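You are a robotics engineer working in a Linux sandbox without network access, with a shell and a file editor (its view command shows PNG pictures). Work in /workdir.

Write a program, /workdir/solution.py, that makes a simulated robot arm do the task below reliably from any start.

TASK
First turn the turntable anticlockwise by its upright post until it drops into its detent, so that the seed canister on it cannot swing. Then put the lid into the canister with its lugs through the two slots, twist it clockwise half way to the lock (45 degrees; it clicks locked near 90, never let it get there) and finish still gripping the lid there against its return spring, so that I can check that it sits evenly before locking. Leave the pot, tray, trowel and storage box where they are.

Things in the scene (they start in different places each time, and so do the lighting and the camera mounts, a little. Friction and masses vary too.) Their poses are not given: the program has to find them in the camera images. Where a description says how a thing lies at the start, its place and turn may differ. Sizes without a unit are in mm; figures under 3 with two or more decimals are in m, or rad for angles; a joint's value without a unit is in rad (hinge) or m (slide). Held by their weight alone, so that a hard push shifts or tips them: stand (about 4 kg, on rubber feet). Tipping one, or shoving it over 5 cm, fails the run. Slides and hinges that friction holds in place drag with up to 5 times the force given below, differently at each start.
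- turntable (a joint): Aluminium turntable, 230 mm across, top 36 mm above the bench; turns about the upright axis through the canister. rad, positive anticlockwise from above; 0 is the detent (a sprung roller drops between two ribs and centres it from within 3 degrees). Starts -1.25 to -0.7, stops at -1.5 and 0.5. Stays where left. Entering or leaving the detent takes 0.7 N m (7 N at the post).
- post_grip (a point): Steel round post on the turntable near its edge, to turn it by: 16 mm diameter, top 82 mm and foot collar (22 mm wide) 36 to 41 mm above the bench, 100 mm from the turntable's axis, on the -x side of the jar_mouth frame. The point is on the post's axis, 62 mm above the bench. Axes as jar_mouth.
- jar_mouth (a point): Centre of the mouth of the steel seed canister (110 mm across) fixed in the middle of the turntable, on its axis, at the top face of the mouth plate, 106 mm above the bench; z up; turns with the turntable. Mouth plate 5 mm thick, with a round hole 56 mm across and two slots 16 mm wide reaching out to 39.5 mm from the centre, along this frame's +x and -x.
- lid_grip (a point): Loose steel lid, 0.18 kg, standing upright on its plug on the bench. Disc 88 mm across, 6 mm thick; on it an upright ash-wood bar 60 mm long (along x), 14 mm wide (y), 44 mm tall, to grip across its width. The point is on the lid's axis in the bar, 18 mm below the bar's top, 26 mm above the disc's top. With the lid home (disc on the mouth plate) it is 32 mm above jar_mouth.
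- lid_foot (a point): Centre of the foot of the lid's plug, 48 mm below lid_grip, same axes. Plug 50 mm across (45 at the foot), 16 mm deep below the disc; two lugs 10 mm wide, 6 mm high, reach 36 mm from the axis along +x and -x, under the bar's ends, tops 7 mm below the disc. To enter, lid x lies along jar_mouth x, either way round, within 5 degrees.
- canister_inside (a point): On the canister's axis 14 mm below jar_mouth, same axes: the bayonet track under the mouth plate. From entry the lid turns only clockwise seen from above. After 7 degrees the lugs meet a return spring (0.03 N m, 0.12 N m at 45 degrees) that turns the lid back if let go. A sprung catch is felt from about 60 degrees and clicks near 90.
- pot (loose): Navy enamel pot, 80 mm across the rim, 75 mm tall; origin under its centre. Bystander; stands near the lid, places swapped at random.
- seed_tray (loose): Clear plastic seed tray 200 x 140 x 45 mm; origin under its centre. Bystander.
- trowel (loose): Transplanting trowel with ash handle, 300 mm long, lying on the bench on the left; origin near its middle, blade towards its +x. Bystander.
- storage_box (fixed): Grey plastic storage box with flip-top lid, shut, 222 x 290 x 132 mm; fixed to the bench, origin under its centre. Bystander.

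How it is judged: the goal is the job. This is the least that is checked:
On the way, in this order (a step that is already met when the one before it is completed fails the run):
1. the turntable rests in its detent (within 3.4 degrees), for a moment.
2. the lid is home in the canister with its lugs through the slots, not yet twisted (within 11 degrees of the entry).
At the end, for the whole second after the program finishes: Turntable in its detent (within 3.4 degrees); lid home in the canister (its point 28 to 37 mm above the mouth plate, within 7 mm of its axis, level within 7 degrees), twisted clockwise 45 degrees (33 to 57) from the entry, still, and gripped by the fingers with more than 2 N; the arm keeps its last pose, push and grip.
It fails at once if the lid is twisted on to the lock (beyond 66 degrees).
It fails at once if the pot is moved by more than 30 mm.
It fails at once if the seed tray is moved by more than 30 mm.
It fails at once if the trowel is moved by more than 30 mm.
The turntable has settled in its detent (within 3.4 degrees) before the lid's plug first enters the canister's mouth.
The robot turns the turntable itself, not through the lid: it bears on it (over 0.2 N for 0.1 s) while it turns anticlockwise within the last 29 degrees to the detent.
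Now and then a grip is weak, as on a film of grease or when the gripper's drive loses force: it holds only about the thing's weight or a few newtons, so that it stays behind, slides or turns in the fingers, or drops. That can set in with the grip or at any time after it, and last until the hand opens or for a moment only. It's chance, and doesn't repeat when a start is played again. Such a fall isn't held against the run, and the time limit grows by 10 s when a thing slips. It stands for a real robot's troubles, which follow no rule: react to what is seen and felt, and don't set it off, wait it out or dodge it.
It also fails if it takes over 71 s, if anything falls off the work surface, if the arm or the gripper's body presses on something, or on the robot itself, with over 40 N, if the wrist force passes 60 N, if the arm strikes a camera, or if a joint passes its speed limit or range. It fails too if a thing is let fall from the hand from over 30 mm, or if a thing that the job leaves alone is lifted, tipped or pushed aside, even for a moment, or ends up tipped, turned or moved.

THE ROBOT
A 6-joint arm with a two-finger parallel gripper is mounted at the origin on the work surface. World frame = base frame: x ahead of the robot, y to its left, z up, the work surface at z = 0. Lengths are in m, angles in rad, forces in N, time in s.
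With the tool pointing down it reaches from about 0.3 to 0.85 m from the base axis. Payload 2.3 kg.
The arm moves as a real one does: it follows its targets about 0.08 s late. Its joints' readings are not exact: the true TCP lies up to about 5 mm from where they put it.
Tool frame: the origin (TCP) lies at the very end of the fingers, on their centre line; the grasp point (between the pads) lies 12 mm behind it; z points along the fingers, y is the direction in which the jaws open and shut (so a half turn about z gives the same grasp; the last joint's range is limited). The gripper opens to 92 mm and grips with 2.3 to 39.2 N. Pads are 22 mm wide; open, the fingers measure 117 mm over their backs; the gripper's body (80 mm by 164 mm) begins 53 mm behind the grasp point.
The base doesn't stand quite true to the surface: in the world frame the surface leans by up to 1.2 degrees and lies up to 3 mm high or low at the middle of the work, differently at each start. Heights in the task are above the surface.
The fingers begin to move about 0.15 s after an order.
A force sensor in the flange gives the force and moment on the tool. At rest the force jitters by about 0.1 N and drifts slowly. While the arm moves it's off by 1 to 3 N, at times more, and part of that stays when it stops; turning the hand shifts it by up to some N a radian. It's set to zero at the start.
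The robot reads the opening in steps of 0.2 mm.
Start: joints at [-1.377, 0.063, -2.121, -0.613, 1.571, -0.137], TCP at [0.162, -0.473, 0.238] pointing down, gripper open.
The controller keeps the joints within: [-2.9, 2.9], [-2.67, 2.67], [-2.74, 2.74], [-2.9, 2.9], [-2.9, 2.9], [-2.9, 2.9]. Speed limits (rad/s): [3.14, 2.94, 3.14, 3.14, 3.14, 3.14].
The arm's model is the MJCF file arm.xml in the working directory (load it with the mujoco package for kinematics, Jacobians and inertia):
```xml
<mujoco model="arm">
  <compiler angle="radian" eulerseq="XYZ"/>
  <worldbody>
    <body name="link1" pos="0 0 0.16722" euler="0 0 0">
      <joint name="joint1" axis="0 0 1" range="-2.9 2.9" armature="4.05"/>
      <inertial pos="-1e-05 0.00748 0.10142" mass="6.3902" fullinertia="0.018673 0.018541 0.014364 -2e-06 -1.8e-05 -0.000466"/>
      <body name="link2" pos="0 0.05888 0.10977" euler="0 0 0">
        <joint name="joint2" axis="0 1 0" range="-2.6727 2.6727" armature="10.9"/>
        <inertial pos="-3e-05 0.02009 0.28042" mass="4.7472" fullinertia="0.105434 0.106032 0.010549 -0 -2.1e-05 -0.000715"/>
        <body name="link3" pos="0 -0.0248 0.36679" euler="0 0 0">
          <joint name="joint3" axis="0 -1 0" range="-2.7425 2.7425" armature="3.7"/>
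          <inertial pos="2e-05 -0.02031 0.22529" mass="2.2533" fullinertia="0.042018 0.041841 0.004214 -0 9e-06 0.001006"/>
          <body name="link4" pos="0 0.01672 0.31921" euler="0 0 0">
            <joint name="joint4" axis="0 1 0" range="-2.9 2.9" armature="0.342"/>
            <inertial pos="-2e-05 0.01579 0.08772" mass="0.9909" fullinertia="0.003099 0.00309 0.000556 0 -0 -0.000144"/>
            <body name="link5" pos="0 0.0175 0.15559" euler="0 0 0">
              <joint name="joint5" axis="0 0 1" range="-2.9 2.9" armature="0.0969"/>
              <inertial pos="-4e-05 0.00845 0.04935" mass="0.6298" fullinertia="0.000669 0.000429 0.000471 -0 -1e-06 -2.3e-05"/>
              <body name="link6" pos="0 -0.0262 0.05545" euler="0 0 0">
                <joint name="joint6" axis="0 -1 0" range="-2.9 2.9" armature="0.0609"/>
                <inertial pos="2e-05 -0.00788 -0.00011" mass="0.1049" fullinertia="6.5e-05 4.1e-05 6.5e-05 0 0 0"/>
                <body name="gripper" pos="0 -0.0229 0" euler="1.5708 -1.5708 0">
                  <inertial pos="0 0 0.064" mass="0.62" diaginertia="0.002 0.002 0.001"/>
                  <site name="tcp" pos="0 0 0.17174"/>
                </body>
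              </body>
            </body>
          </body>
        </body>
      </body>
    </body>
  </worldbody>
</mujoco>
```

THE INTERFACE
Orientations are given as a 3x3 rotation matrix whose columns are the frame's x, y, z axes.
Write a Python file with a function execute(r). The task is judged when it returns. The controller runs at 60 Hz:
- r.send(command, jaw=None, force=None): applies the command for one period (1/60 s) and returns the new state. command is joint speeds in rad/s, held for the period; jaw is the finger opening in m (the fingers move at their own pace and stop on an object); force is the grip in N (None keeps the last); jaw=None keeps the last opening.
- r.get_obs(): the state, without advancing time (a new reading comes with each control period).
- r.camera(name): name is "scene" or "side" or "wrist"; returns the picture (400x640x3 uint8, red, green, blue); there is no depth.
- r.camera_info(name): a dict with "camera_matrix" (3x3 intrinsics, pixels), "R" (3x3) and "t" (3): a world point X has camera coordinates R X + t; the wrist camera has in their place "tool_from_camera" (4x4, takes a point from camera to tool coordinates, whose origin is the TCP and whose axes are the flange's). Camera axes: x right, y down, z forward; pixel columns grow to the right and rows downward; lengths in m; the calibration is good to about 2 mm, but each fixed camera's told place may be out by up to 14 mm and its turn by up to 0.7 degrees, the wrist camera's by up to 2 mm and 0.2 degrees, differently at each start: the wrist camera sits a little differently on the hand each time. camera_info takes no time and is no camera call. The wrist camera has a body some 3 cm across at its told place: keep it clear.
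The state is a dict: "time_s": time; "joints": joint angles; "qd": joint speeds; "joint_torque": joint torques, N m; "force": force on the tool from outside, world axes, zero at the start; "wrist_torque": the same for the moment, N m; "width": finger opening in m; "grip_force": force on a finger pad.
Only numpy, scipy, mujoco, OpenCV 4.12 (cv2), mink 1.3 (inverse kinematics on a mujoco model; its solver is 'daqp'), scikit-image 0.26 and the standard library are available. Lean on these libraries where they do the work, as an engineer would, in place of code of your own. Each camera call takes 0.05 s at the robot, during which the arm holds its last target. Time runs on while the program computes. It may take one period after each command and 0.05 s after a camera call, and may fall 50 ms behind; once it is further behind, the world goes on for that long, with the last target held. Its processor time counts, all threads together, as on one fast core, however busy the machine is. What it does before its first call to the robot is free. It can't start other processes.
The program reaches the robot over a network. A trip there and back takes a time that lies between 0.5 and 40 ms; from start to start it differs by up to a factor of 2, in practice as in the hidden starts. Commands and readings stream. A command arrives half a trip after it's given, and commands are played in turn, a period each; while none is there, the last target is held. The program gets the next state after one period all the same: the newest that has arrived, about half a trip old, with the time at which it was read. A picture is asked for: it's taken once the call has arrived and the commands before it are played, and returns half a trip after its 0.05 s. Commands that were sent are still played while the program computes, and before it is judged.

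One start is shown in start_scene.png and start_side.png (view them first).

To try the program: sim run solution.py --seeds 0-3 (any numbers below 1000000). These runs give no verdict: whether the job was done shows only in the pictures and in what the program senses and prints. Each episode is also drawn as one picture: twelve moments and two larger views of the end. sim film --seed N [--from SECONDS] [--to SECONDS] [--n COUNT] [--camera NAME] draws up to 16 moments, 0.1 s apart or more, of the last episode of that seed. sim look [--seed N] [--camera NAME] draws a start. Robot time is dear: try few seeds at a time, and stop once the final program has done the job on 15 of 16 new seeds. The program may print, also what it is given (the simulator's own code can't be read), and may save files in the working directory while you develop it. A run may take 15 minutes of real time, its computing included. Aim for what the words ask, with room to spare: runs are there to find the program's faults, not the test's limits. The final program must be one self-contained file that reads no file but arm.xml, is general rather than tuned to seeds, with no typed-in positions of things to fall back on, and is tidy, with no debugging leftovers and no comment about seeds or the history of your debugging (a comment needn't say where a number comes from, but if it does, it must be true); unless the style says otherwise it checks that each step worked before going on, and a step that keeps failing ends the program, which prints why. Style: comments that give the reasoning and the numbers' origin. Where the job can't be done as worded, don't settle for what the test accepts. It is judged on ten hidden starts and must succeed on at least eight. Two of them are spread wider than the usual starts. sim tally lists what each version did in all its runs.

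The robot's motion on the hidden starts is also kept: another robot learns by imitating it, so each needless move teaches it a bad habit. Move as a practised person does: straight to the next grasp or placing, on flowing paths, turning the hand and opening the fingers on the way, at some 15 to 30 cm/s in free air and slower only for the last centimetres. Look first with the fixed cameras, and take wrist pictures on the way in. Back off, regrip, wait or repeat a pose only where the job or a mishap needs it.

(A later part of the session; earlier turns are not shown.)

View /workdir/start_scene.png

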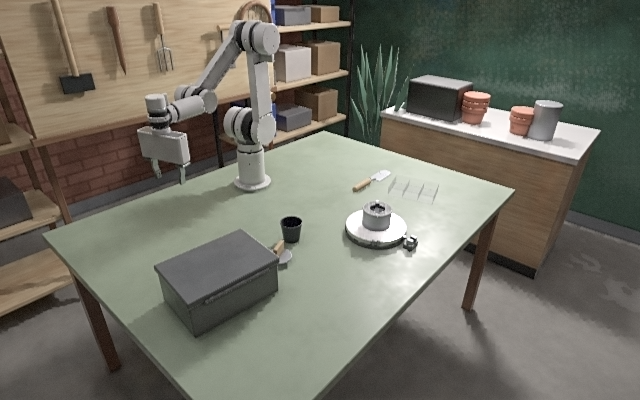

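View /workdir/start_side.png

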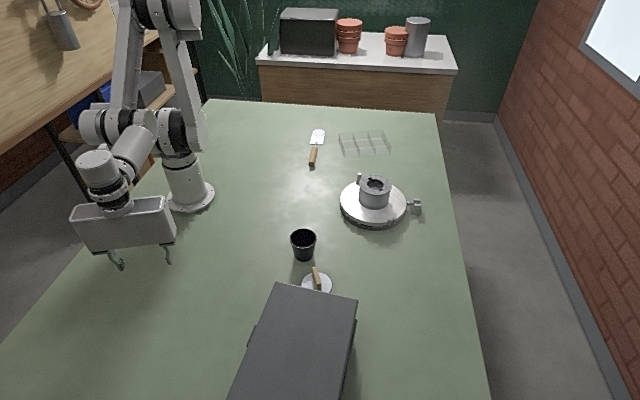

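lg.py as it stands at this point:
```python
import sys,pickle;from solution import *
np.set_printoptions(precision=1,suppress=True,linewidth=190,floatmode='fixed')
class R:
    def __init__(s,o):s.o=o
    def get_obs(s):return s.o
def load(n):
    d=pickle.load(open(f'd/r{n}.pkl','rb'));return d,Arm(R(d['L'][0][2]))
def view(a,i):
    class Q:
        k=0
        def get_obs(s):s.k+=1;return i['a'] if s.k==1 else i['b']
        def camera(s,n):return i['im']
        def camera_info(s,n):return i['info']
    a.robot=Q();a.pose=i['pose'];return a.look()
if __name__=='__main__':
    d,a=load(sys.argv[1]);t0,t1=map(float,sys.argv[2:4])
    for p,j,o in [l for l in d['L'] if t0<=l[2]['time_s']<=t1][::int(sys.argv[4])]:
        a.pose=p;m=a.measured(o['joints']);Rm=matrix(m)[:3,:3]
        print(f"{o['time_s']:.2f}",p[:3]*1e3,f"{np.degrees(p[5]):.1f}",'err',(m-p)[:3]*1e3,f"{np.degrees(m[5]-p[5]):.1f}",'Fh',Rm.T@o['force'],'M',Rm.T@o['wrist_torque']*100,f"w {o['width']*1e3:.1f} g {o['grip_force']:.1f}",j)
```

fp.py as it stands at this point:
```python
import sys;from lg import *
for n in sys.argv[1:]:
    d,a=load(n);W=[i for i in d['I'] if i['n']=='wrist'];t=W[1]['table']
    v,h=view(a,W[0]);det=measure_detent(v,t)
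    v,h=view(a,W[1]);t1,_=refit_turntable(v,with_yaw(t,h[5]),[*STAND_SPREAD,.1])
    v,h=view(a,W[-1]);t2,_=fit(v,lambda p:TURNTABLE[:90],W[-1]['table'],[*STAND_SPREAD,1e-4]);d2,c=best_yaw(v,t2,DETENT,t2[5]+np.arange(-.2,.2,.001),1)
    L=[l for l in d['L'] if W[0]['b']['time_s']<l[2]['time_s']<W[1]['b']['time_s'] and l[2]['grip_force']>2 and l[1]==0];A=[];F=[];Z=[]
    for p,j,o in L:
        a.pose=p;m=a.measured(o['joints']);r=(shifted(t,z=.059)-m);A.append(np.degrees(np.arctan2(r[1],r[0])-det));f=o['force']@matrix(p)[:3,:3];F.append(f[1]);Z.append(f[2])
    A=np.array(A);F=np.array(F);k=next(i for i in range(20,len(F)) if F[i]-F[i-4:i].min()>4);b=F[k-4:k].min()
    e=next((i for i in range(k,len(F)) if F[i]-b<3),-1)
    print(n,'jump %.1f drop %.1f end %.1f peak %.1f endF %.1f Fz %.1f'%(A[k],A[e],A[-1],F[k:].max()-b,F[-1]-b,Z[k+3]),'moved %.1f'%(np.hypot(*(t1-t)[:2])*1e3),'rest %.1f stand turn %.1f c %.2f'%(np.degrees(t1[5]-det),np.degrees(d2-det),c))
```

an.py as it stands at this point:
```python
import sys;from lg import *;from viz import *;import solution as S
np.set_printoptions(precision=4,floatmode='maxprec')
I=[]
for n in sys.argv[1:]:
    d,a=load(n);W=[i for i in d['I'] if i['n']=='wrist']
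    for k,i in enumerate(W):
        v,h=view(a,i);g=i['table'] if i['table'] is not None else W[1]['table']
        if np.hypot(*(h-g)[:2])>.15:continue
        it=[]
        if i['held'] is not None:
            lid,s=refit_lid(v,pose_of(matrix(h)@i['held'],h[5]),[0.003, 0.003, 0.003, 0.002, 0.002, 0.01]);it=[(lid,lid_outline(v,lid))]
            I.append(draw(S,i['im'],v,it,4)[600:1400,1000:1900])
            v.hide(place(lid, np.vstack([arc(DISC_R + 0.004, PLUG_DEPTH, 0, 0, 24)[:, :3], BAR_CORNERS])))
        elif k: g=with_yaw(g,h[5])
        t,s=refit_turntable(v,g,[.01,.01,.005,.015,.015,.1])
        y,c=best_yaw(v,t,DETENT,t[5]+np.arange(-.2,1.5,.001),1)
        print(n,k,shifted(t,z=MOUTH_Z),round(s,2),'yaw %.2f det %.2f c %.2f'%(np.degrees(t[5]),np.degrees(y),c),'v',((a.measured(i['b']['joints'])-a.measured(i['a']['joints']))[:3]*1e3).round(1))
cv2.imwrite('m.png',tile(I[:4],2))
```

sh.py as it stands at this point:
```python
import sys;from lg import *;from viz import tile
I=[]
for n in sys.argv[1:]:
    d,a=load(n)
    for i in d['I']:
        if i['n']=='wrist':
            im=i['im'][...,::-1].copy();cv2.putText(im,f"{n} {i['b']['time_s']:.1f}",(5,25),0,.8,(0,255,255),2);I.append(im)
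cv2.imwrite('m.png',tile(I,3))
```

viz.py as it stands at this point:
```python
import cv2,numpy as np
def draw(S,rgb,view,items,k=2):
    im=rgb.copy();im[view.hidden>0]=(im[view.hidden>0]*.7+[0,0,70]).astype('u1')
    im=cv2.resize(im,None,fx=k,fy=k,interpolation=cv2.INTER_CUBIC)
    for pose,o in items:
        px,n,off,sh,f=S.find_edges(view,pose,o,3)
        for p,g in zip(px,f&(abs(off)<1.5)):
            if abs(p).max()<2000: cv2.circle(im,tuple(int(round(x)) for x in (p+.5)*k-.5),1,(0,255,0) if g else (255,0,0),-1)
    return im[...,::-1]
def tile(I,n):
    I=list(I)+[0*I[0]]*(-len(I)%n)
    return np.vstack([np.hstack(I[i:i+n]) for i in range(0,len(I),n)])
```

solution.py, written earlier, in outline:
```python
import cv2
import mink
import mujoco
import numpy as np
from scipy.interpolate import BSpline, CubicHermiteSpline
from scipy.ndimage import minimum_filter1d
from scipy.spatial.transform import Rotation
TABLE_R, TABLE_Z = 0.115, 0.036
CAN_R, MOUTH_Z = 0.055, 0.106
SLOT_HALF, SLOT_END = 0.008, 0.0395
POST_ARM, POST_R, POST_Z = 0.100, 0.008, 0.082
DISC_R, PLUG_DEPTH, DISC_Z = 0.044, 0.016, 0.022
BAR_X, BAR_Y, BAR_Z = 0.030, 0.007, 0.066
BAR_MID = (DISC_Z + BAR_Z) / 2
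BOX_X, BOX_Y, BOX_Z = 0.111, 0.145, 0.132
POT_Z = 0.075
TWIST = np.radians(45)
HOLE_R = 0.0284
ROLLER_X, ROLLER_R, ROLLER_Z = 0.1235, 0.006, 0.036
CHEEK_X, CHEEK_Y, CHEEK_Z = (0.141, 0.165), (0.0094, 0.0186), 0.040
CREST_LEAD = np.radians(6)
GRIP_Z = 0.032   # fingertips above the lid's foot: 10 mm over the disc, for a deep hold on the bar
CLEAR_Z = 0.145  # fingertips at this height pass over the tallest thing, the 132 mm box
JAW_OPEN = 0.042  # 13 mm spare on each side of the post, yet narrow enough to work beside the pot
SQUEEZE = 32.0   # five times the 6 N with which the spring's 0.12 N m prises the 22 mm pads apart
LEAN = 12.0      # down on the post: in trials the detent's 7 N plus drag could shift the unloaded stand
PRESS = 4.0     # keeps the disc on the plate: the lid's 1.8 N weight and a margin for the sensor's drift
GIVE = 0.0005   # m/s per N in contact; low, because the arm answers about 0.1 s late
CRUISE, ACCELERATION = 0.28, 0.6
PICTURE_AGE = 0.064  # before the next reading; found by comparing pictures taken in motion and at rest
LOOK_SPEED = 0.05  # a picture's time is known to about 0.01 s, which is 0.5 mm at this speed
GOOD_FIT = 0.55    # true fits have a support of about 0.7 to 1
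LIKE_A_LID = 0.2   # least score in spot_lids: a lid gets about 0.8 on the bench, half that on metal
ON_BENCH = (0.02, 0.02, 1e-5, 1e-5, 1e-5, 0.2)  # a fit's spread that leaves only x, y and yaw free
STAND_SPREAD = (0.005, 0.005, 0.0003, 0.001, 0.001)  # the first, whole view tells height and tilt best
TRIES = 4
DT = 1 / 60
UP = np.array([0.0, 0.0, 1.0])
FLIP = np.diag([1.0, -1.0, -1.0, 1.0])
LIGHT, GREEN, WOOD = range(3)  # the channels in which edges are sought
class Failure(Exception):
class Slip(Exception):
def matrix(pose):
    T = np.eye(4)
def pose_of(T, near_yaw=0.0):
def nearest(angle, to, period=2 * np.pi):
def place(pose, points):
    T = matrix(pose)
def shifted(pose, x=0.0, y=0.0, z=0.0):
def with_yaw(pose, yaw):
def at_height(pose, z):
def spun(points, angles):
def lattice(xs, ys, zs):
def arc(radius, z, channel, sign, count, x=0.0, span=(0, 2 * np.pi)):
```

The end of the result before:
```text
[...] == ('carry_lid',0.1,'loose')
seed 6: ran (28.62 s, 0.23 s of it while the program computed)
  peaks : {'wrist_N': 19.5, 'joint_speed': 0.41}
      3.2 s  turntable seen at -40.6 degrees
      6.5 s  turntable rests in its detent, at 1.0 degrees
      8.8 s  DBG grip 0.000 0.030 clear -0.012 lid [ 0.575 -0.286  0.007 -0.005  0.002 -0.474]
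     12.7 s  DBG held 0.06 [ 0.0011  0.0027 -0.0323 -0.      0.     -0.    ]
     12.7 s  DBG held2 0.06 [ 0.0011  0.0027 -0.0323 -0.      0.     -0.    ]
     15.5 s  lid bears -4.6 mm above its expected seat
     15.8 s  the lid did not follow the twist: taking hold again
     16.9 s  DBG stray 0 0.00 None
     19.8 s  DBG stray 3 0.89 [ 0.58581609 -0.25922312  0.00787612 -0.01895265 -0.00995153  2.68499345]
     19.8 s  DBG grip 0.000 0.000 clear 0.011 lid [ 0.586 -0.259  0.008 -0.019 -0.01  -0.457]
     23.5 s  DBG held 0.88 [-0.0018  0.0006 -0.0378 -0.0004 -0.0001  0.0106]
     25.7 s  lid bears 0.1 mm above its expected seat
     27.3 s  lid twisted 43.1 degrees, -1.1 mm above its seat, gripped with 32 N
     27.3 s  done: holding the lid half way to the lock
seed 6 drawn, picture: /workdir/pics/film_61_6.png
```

```bash
cd /workdir; python3 lg.py 30 4.7 6.5 3; python3 fp.py 30; python3 an.py 30; python3 sh.py 29
```

View /workdir/m.png

```text
4.71 [440.1 111.3  55.2] -43.5 err [0.3 0.2 1.2] 0.0 Fh [-3.7  1.8 -5.5] M [29.5 61.5 -6.5] w 15.2 g 32.7 0.0
4.76 [439.6 110.8  54.6] -43.1 err [0.7 0.6 1.8] -0.4 Fh [-1.4 -0.5 -5.2] M [ 6.3 17.4 -3.5] w 15.2 g 32.0 0.0
4.81 [438.5 109.6  54.0] -42.1 err [1.9 1.9 2.3] -1.3 Fh [-3.9 -1.7  0.6] M [-21.0  61.2  -7.2] w 15.2 g 32.0 0.0
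4.86 [436.6 107.8  53.6] -40.6 err [3.9 3.8 2.6] -2.3 Fh [-9.2 -4.4  6.4] M [-71.2 166.7 -21.5] w 15.2 g 32.0 0.0
4.91 [434.0 105.1  53.4] -38.5 err [6.2 6.2 2.9] -3.5 Fh [-10.9  -1.2   9.0] M [-22.5 197.3 -38.3] w 15.2 g 32.0 0.0
4.96 [430.9 101.6  53.3] -35.8 err [8.2 8.4 2.9] -4.6 Fh [-13.4  -0.5  15.1] M [-36.4 243.4 -47.9] w 15.2 g 32.1 0.0
5.01 [427.5  97.2  53.3] -32.7 err [ 9.6 10.4  2.9] -5.7 Fh [-9.8  1.5 12.9] M [  2.8 181.6 -28.3] w 15.2 g 32.0 0.0
5.06 [424.3  92.6  53.3] -29.5 err [10.0 11.6  2.8] -6.2 Fh [-9.6  1.5 15.7] M [  3.0 175.6 -28.1] w 15.2 g 32.0 0.0
5.11 [421.5  87.8  53.4] -26.4 err [ 9.6 12.1  2.6] -6.4 Fh [-6.5  0.4 15.2] M [  9.6 126.3 -24.6] w 15.2 g 32.0 0.0
5.16 [419.0  82.8  53.5] -23.2 err [ 8.8 12.1  2.5] -6.5 Fh [-4.9  0.3 13.6] M [ 21.0  82.8 -17.1] w 15.2 g 32.0 0.0
5.21 [416.8  77.6  53.5] -20.1 err [ 7.9 12.1  2.5] -6.5 Fh [-2.7  1.9 11.5] M [35.8 46.9 -7.7] w 15.2 g 32.0 0.0
5.26 [415.0  72.3  53.5] -16.9 err [ 7.1 12.2  2.5] -6.6 Fh [-3.2  1.5 10.2] M [48.7 56.0 -2.9] w 15.2 g 32.0 0.0
5.31 [413.4  66.9  53.5] -13.8 err [ 6.4 12.3  2.5] -6.6 Fh [-3.4  1.6 10.6] M [56.2 64.6 -3.4] w 15.2 g 32.0 0.0
5.36 [412.2  61.6  53.5] -10.8 err [ 5.7 12.3  2.5] -6.4 Fh [-4.5  1.9 11.3] M [61.9 75.2 -0.1] w 15.2 g 32.0 0.0
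5.41 [411.4  57.3  53.6] -8.3 err [ 4.9 11.2  2.5] -5.8 Fh [-3.3  2.3 11.4] M [68.0 69.1  2.7] w 15.2 g 32.0 0.0
5.46 [410.9  54.0  53.6] -6.4 err [4.0 9.2 2.5] -4.7 Fh [-1.2  2.5  9.6] M [74.1 40.7  8.1] w 15.2 g 32.0 0.0
5.51 [410.7  51.8  53.5] -5.2 err [3.4 6.8 2.6] -3.6 Fh [-1.6  3.3  7.5] M [83.6 28.4 15.6] w 15.2 g 32.0 0.0
5.56 [410.5  50.2  53.4] -4.3 err [3.0 4.8 2.8] -2.5 Fh [-3.3  3.1  9.7] M [89.3 52.0 20.2] w 15.2 g 32.0 0.0
5.61 [410.3  48.7  53.3] -3.5 err [2.9 3.9 2.8] -2.1 Fh [-5.1  2.7 12.5] M [94.3 93.1 19.7] w 15.2 g 32.0 0.0
5.66 [410.1  47.2  53.4] -2.6 err [3.0 3.9 2.7] -1.9 Fh [-6.0  5.7 14.0] M [154.3 113.1  12.5] w 15.2 g 32.0 0.0
5.71 [409.9  45.6  53.4] -1.8 err [3.2 5.0 2.7] -1.8 Fh [-4.8 11.7 12.1] M [235.5  79.3  -4.1] w 15.2 g 32.0 0.0
5.76 [409.7  44.1  53.4] -0.9 err [3.2 5.3 2.7] -1.7 Fh [-3.3  8.5 11.1] M [186.3  65.2  -7.1] w 15.2 g 32.0 0.0
5.81 [409.7  42.6  53.4] -0.0 err [3.2 5.1 2.8] -1.7 Fh [-2.5  6.1 10.4] M [155.0  36.2  -2.5] w 15.2 g 32.0 0.0
5.86 [409.6  41.0  53.4] 0.8 err [3.1 4.9 2.8] -1.7 Fh [-1.7  5.4  8.7] M [134.4  24.8   1.2] w 15.2 g 32.0 0.0
5.91 [409.6  39.5  53.3] 1.7 err [3.1 4.6 2.9] -1.7 Fh [-2.4  4.8  9.3] M [116.9  32.2   7.7] w 15.2 g 32.0 0.0
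5.96 [409.6  38.1  53.2] 2.4 err [3.1 4.2 3.0] -1.6 Fh [-2.5  3.2 10.8] M [99.8 45.6 10.9] w 15.2 g 32.1 0.0
6.01 [410.6  38.0  54.0] 2.5 err [2.1 2.5 2.3] -0.8 Fh [-3.7  1.5 12.4] M [84.1 56.1 14.0] w 15.2 g 32.1 0.0
6.06 [412.0  38.1  55.0] 2.5 err [0.7 0.9 1.2] -0.3 Fh [-4.3  0.5 14.3] M [72.9 76.4 20.9] w 15.2 g 32.1 0.0
6.11 [412.2  38.1  55.2] 2.5 err [0.5 0.3 1.0] -0.1 Fh [-2.9  0.6 14.4] M [69.8 43.5 24.8] w 15.2 g 32.1 0.042
6.16 [412.2  38.1  55.2] 2.5 err [0.5 0.2 1.0] -0.0 Fh [-9.0  1.1 12.1] M [ 73.4 153.7  22.5] w 15.2 g 32.1 0.042
6.21 [412.2  38.1  55.2] 2.5 err [0.5 0.2 1.1] 0.0 Fh [-5.3  0.8  1.5] M [67.6 84.6 21.0] w 15.2 g 32.1 0.042
6.26 [412.2  38.1  55.2] 2.5 err [0.5 0.2 1.2] 0.0 Fh [-2.9  0.4 -0.6] M [38.8 46.3  5.0] w 15.9 g 4.3 0.042
6.31 [412.2  38.1  55.2] 2.5 err [ 0.7 -0.3  1.3] 0.0 Fh [-0.5 -1.6 -0.4] M [ 0.8 -0.3  2.0] w 19.7 g 0.0 0.042
6.36 [412.2  38.1  55.2] 2.5 err [ 0.9 -0.3  1.3] 0.0 Fh [-0.2 -1.4 -0.1] M [ 3.1 -0.4  2.0] w 25.4 g 0.0 0.042
6.49 [412.2  38.1  56.0] 2.5 err [ 0.9 -0.3  0.2] 0.0 Fh [-0.6 -1.0 -0.2] M [3.6 0.3 1.7] w 39.8 g 0.0 0.042
30 jump -8.2 drop -5.6 end -1.3 peak 8.9 endF -2.3 Fz 12.5 moved 1.4 rest -1.3 stand turn 0.1 c 0.42
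30 0 [ 0.511   0.0434  0.1059 -0.0189 -0.0358 -0.7593] 0.82 yaw -43.51 det 3.30 c 0.43 v [ 4.4  5.6 -0.2]
30 1 [ 0.5103  0.0421  0.1051 -0.0059 -0.0235  0.0297] 0.81 yaw 1.70 det 83.40 c 0.00 v [ 0.1 -0.  -0.2]
30 2 [ 0.51    0.0436  0.1051 -0.0094 -0.0327 -0.2882] 0.73 yaw -16.51 det 3.71 c 0.32 v [ 5.5  1.  -0.7]
30 3 [ 0.5099  0.0421  0.1051 -0.0057 -0.0269  0.0538] 0.8 yaw 3.09 det 87.37 c 0.00 v [ 0.1 -0.  -0.3]
30 4 [ 0.5099  0.0437  0.1051 -0.01   -0.0327 -0.2715] 0.73 yaw -15.55 det 3.81 c 0.37 v [ 5.4  1.  -0.7]
30 6 [ 0.5106  0.0431  0.1056 -0.0164 -0.0305  0.0598] 0.93 yaw 3.42 det 3.42 c 0.19 v [ 0.4  7.3 -1.4]
30 7 [ 0.5103  0.0448  0.1041 -0.02   -0.0225  0.0477] 0.94 yaw 2.73 det 3.19 c 0.18 v [-0. -0. -0.]
30 8 [ 0.5096  0.0447  0.1038 -0.0178 -0.0336  0.011 ] 0.92 yaw 0.63 det 3.27 c 0.30 v [ 1.4 -0.2  3.8]
30 9 [ 0.5104  0.0431  0.1055 -0.0155 -0.0317  0.0602] 0.93 yaw 3.45 det 3.56 c 0.18 v [ 0.6  7.2 -1. ]
30 10 [ 0.5112  0.0449  0.105  -0.0194 -0.0258  0.0478] 0.94 yaw 2.74 det 3.37 c 0.42 v [-0.1  0.  -0. ]
```

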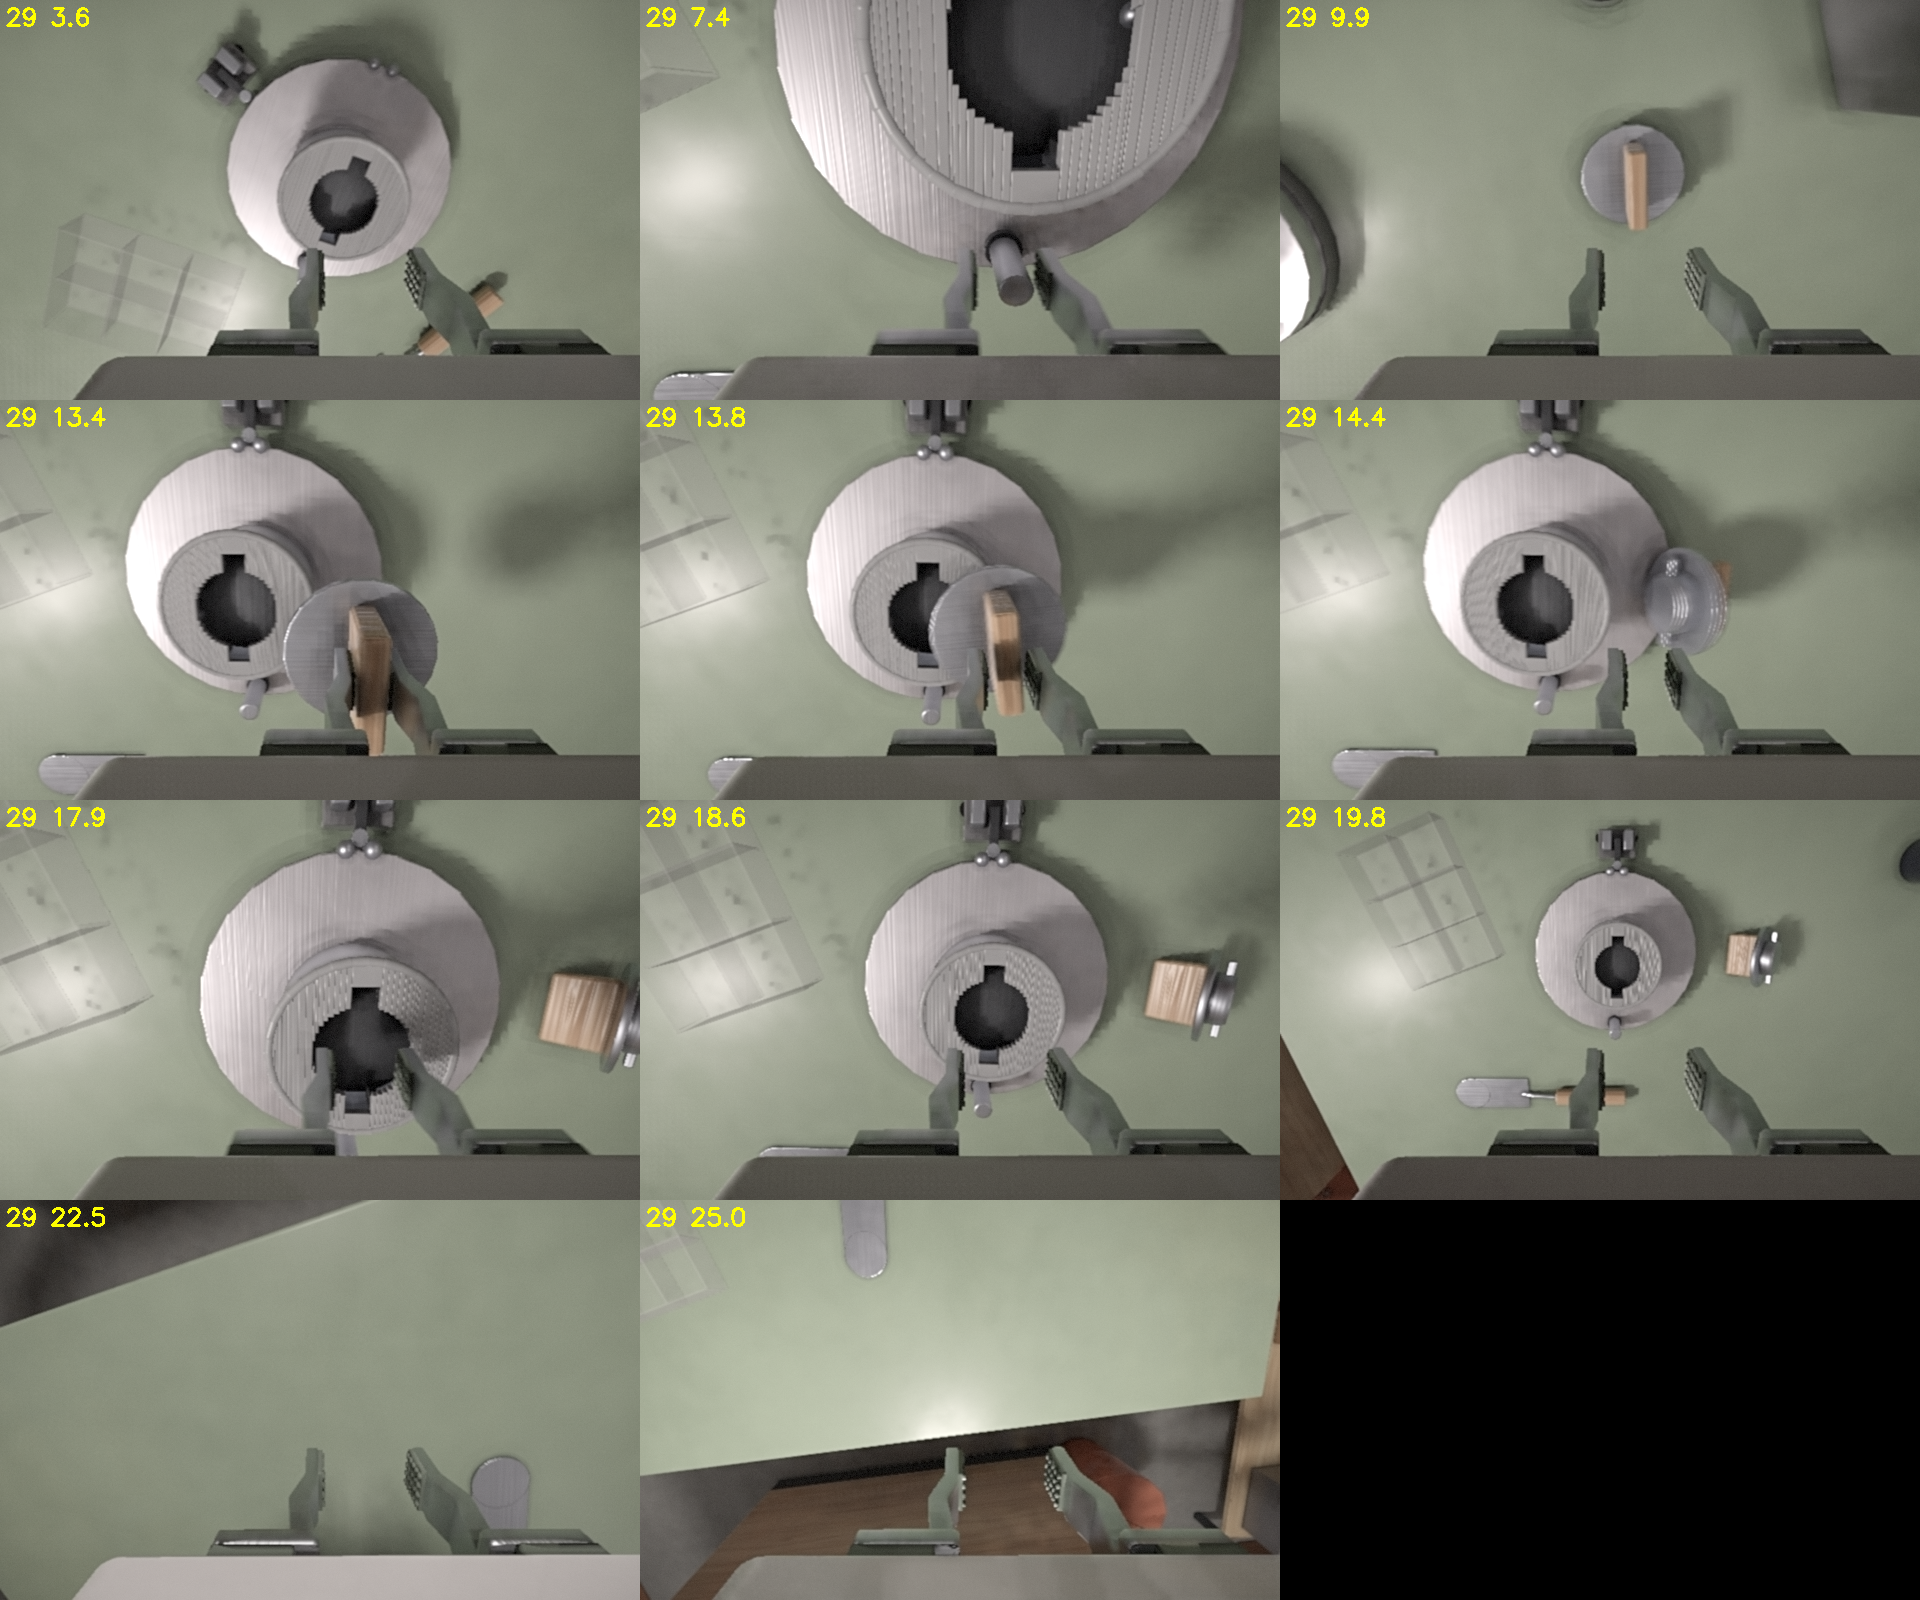

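```bash
cd /workdir; cat > v9.py <<'E'
from lg import *;from viz import *;import solution as S,glob
np.set_printoptions(precision=4);I=[]
for n in sorted(int(f[3:-4]) for f in glob.glob('d/r[0-9]*.pkl')):
    d,a=load(n);W=[i for i in d['I'] if i['n']=='wrist']
    v,h=view(a,W[0]);t,s=measure_turntable(v,np.r_[h[:2],0,0,0,-1]);det=measure_detent(v,t)
    if n==30:I.append(draw(S,W[0]['im'],v,[(t,sharp_outline(v,t))])[:,200:1200])
    v,h=view(a,W[1]);t1,s1=refit_turntable(v,with_yaw(t,h[5]),[*STAND_SPREAD,.1])
    print(n,round(s,2),round(s1,2),t[2:5],(t1-t)[:5],round(np.degrees(t1[5]-det),1))
    if n==30:
        I.append(draw(S,W[1]['im'],v,[(t1,sharp_outline(v,t1))])[:,200:1200])
        for k in(2,4):
            v,h=view(a,W[k]);t2,s=measure_turntable(v,with_yaw(t,-.4));I.append(draw(S,W[k]['im'],v,[(t2,sharp_outline(v,t2))])[:,200:1200]);print(t2,s)
cv2.imwrite('m.png',tile(I,2))
E
python3 v9.py
```

View /workdir/m.png

```text
0 0.97 0.77 [ 0.0063  0.0103 -0.0139] [-0.0000  0.0003 -0.0001  0.0005 -0.0001] 1.1
1 0.95 0.75 [ 0.0011 -0.0012  0.0075] [-0.0024  0.0006 -0.0003  0.0007  0.0001] -23.2
2 0.98 0.77 [ 0.0021  0.0105 -0.0184] [ 0.0000 -0.0001  0.0002  0.0004 -0.0000] 0.4
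3 0.99 0.63 [ 0.0036  0.0033 -0.0341] [-0.0002  0.0005  0.0001  0.0011  0.0002] 0.6
4 0.99 0.73 [ 0.0023 -0.0043  0.0010] [-0.0002  0.0010 -0.0001  0.0007 -0.0002] 0.3
5 0.89 0.63 [ 0.0043  0.0129 -0.0119] [0.0003 0.0017 0.0000 0.0011 0.0000] 0.9
6 0.93 0.72 [0.0052 0.0037 0.0012] [ 0.0007  0.0008 -0.0002  0.0006 -0.0000] 1.0
7 0.98 0.73 [ 0.0071  0.0179 -0.0206] [-0.0006  0.0014 -0.0000  0.0006 -0.0001] 0.2
8 0.94 0.72 [ 0.0019 -0.0046 -0.0059] [-0.0006  0.0005 -0.0001  0.0009  0.0001] 0.4
9 0.94 0.78 [-0.0006 -0.0118  0.0018] [0.0005 0.0003 0.0000 0.0007 0.0002] 0.4
10 0.97 0.73 [ 0.0025  0.0049 -0.0006] [-0.0017  0.0005 -0.0000  0.0008 -0.0001] 0.6
11 0.94 0.78 [-0.0005 -0.0116 -0.0204] [ 0.0000 -0.0005  0.0000  0.0006 -0.0002] 0.2
12 0.94 0.59 [ 0.0021 -0.0153 -0.0263] [-0.0006  0.0013  0.0000  0.0012 -0.0002] 0.1
13 0.97 0.72 [ 0.0023 -0.0009  0.0003] [ 0.0004  0.0004 -0.0001  0.0007 -0.0001] 0.6
14 0.95 0.63 [ 0.0008 -0.0088 -0.0212] [-0.0001  0.0003 -0.0002  0.0008  0.0001] -0.4
15 0.95 0.65 [ 0.0025  0.0117 -0.0145] [-0.0018 -0.0002 -0.0002  0.0007 -0.0002] 0.5
16 0.97 0.73 [ 0.0040 -0.0107 -0.0068] [-0.0008 -0.0007 -0.0002  0.0005 -0.0000] 1.0
17 0.98 0.73 [ 0.0068  0.0122 -0.0148] [ 0.0005  0.0017 -0.0001  0.0008 -0.0000] 1.0
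18 0.89 0.73 [ 0.0081 -0.0015 -0.0295] [-0.0002 -0.0005  0.0002  0.0007  0.0001] 0.2
19 0.98 0.71 [ 0.0059  0.0062 -0.0232] [-0.0012  0.0010 -0.0003  0.0011 -0.0004] 0.5
20 0.95 0.76 [ 0.0023 -0.0123 -0.0227] [-0.0002  0.0002 -0.0001  0.0007  0.0001] 0.4
21 0.98 0.78 [ 0.0019 -0.0123  0.0064] [0.0008 0.0018 0.0001 0.0004 0.0000] 0.7
22 0.93 0.72 [-0.0019 -0.0087 -0.0031] [ 0.0004 -0.0001 -0.0001  0.0005  0.0002] 0.3
23 0.97 0.79 [ 0.0056 -0.0096 -0.0154] [-0.0034 -0.0028 -0.0004  0.0005 -0.0003] -6.9
24 0.93 0.66 [ 0.0033  0.0113 -0.0267] [-0.0009  0.0029 -0.0001  0.0012  0.0001] 0.5
25 0.96 0.62 [ 0.0006 -0.0094 -0.0025] [-0.0014  0.0012  0.0001  0.0011  0.0001] 0.0
26 0.85 0.71 [-0.0000 -0.0064 -0.0118] [-0.0015 -0.0018 -0.0003  0.0007  0.0000] 0.2
27 0.92 0.7 [ 0.0080  0.0086 -0.0239] [ 0.0012  0.0008  0.0001  0.0007 -0.0000] 0.9
28 0.94 0.76 [ 0.0068 -0.0024 -0.0253] [ 0.0003  0.0027 -0.0001  0.0010 -0.0002] 0.8
29 0.96 0.68 [ 0.0000 -0.0200 -0.0169] [-0.0006  0.0002 -0.0003  0.0006 -0.0001] 1.1
30 0.82 0.5 [-0.0000 -0.0181 -0.0339] [-0.0014 -0.0003 -0.0000  0.0013  0.0001] -1.3
[ 0.5134  0.0426 -0.0008 -0.0086 -0.0310  0.0230] 0.9294117647058824
[ 0.5133  0.0426 -0.0009 -0.0080 -0.0310  0.0476] 0.9122807017543859
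```

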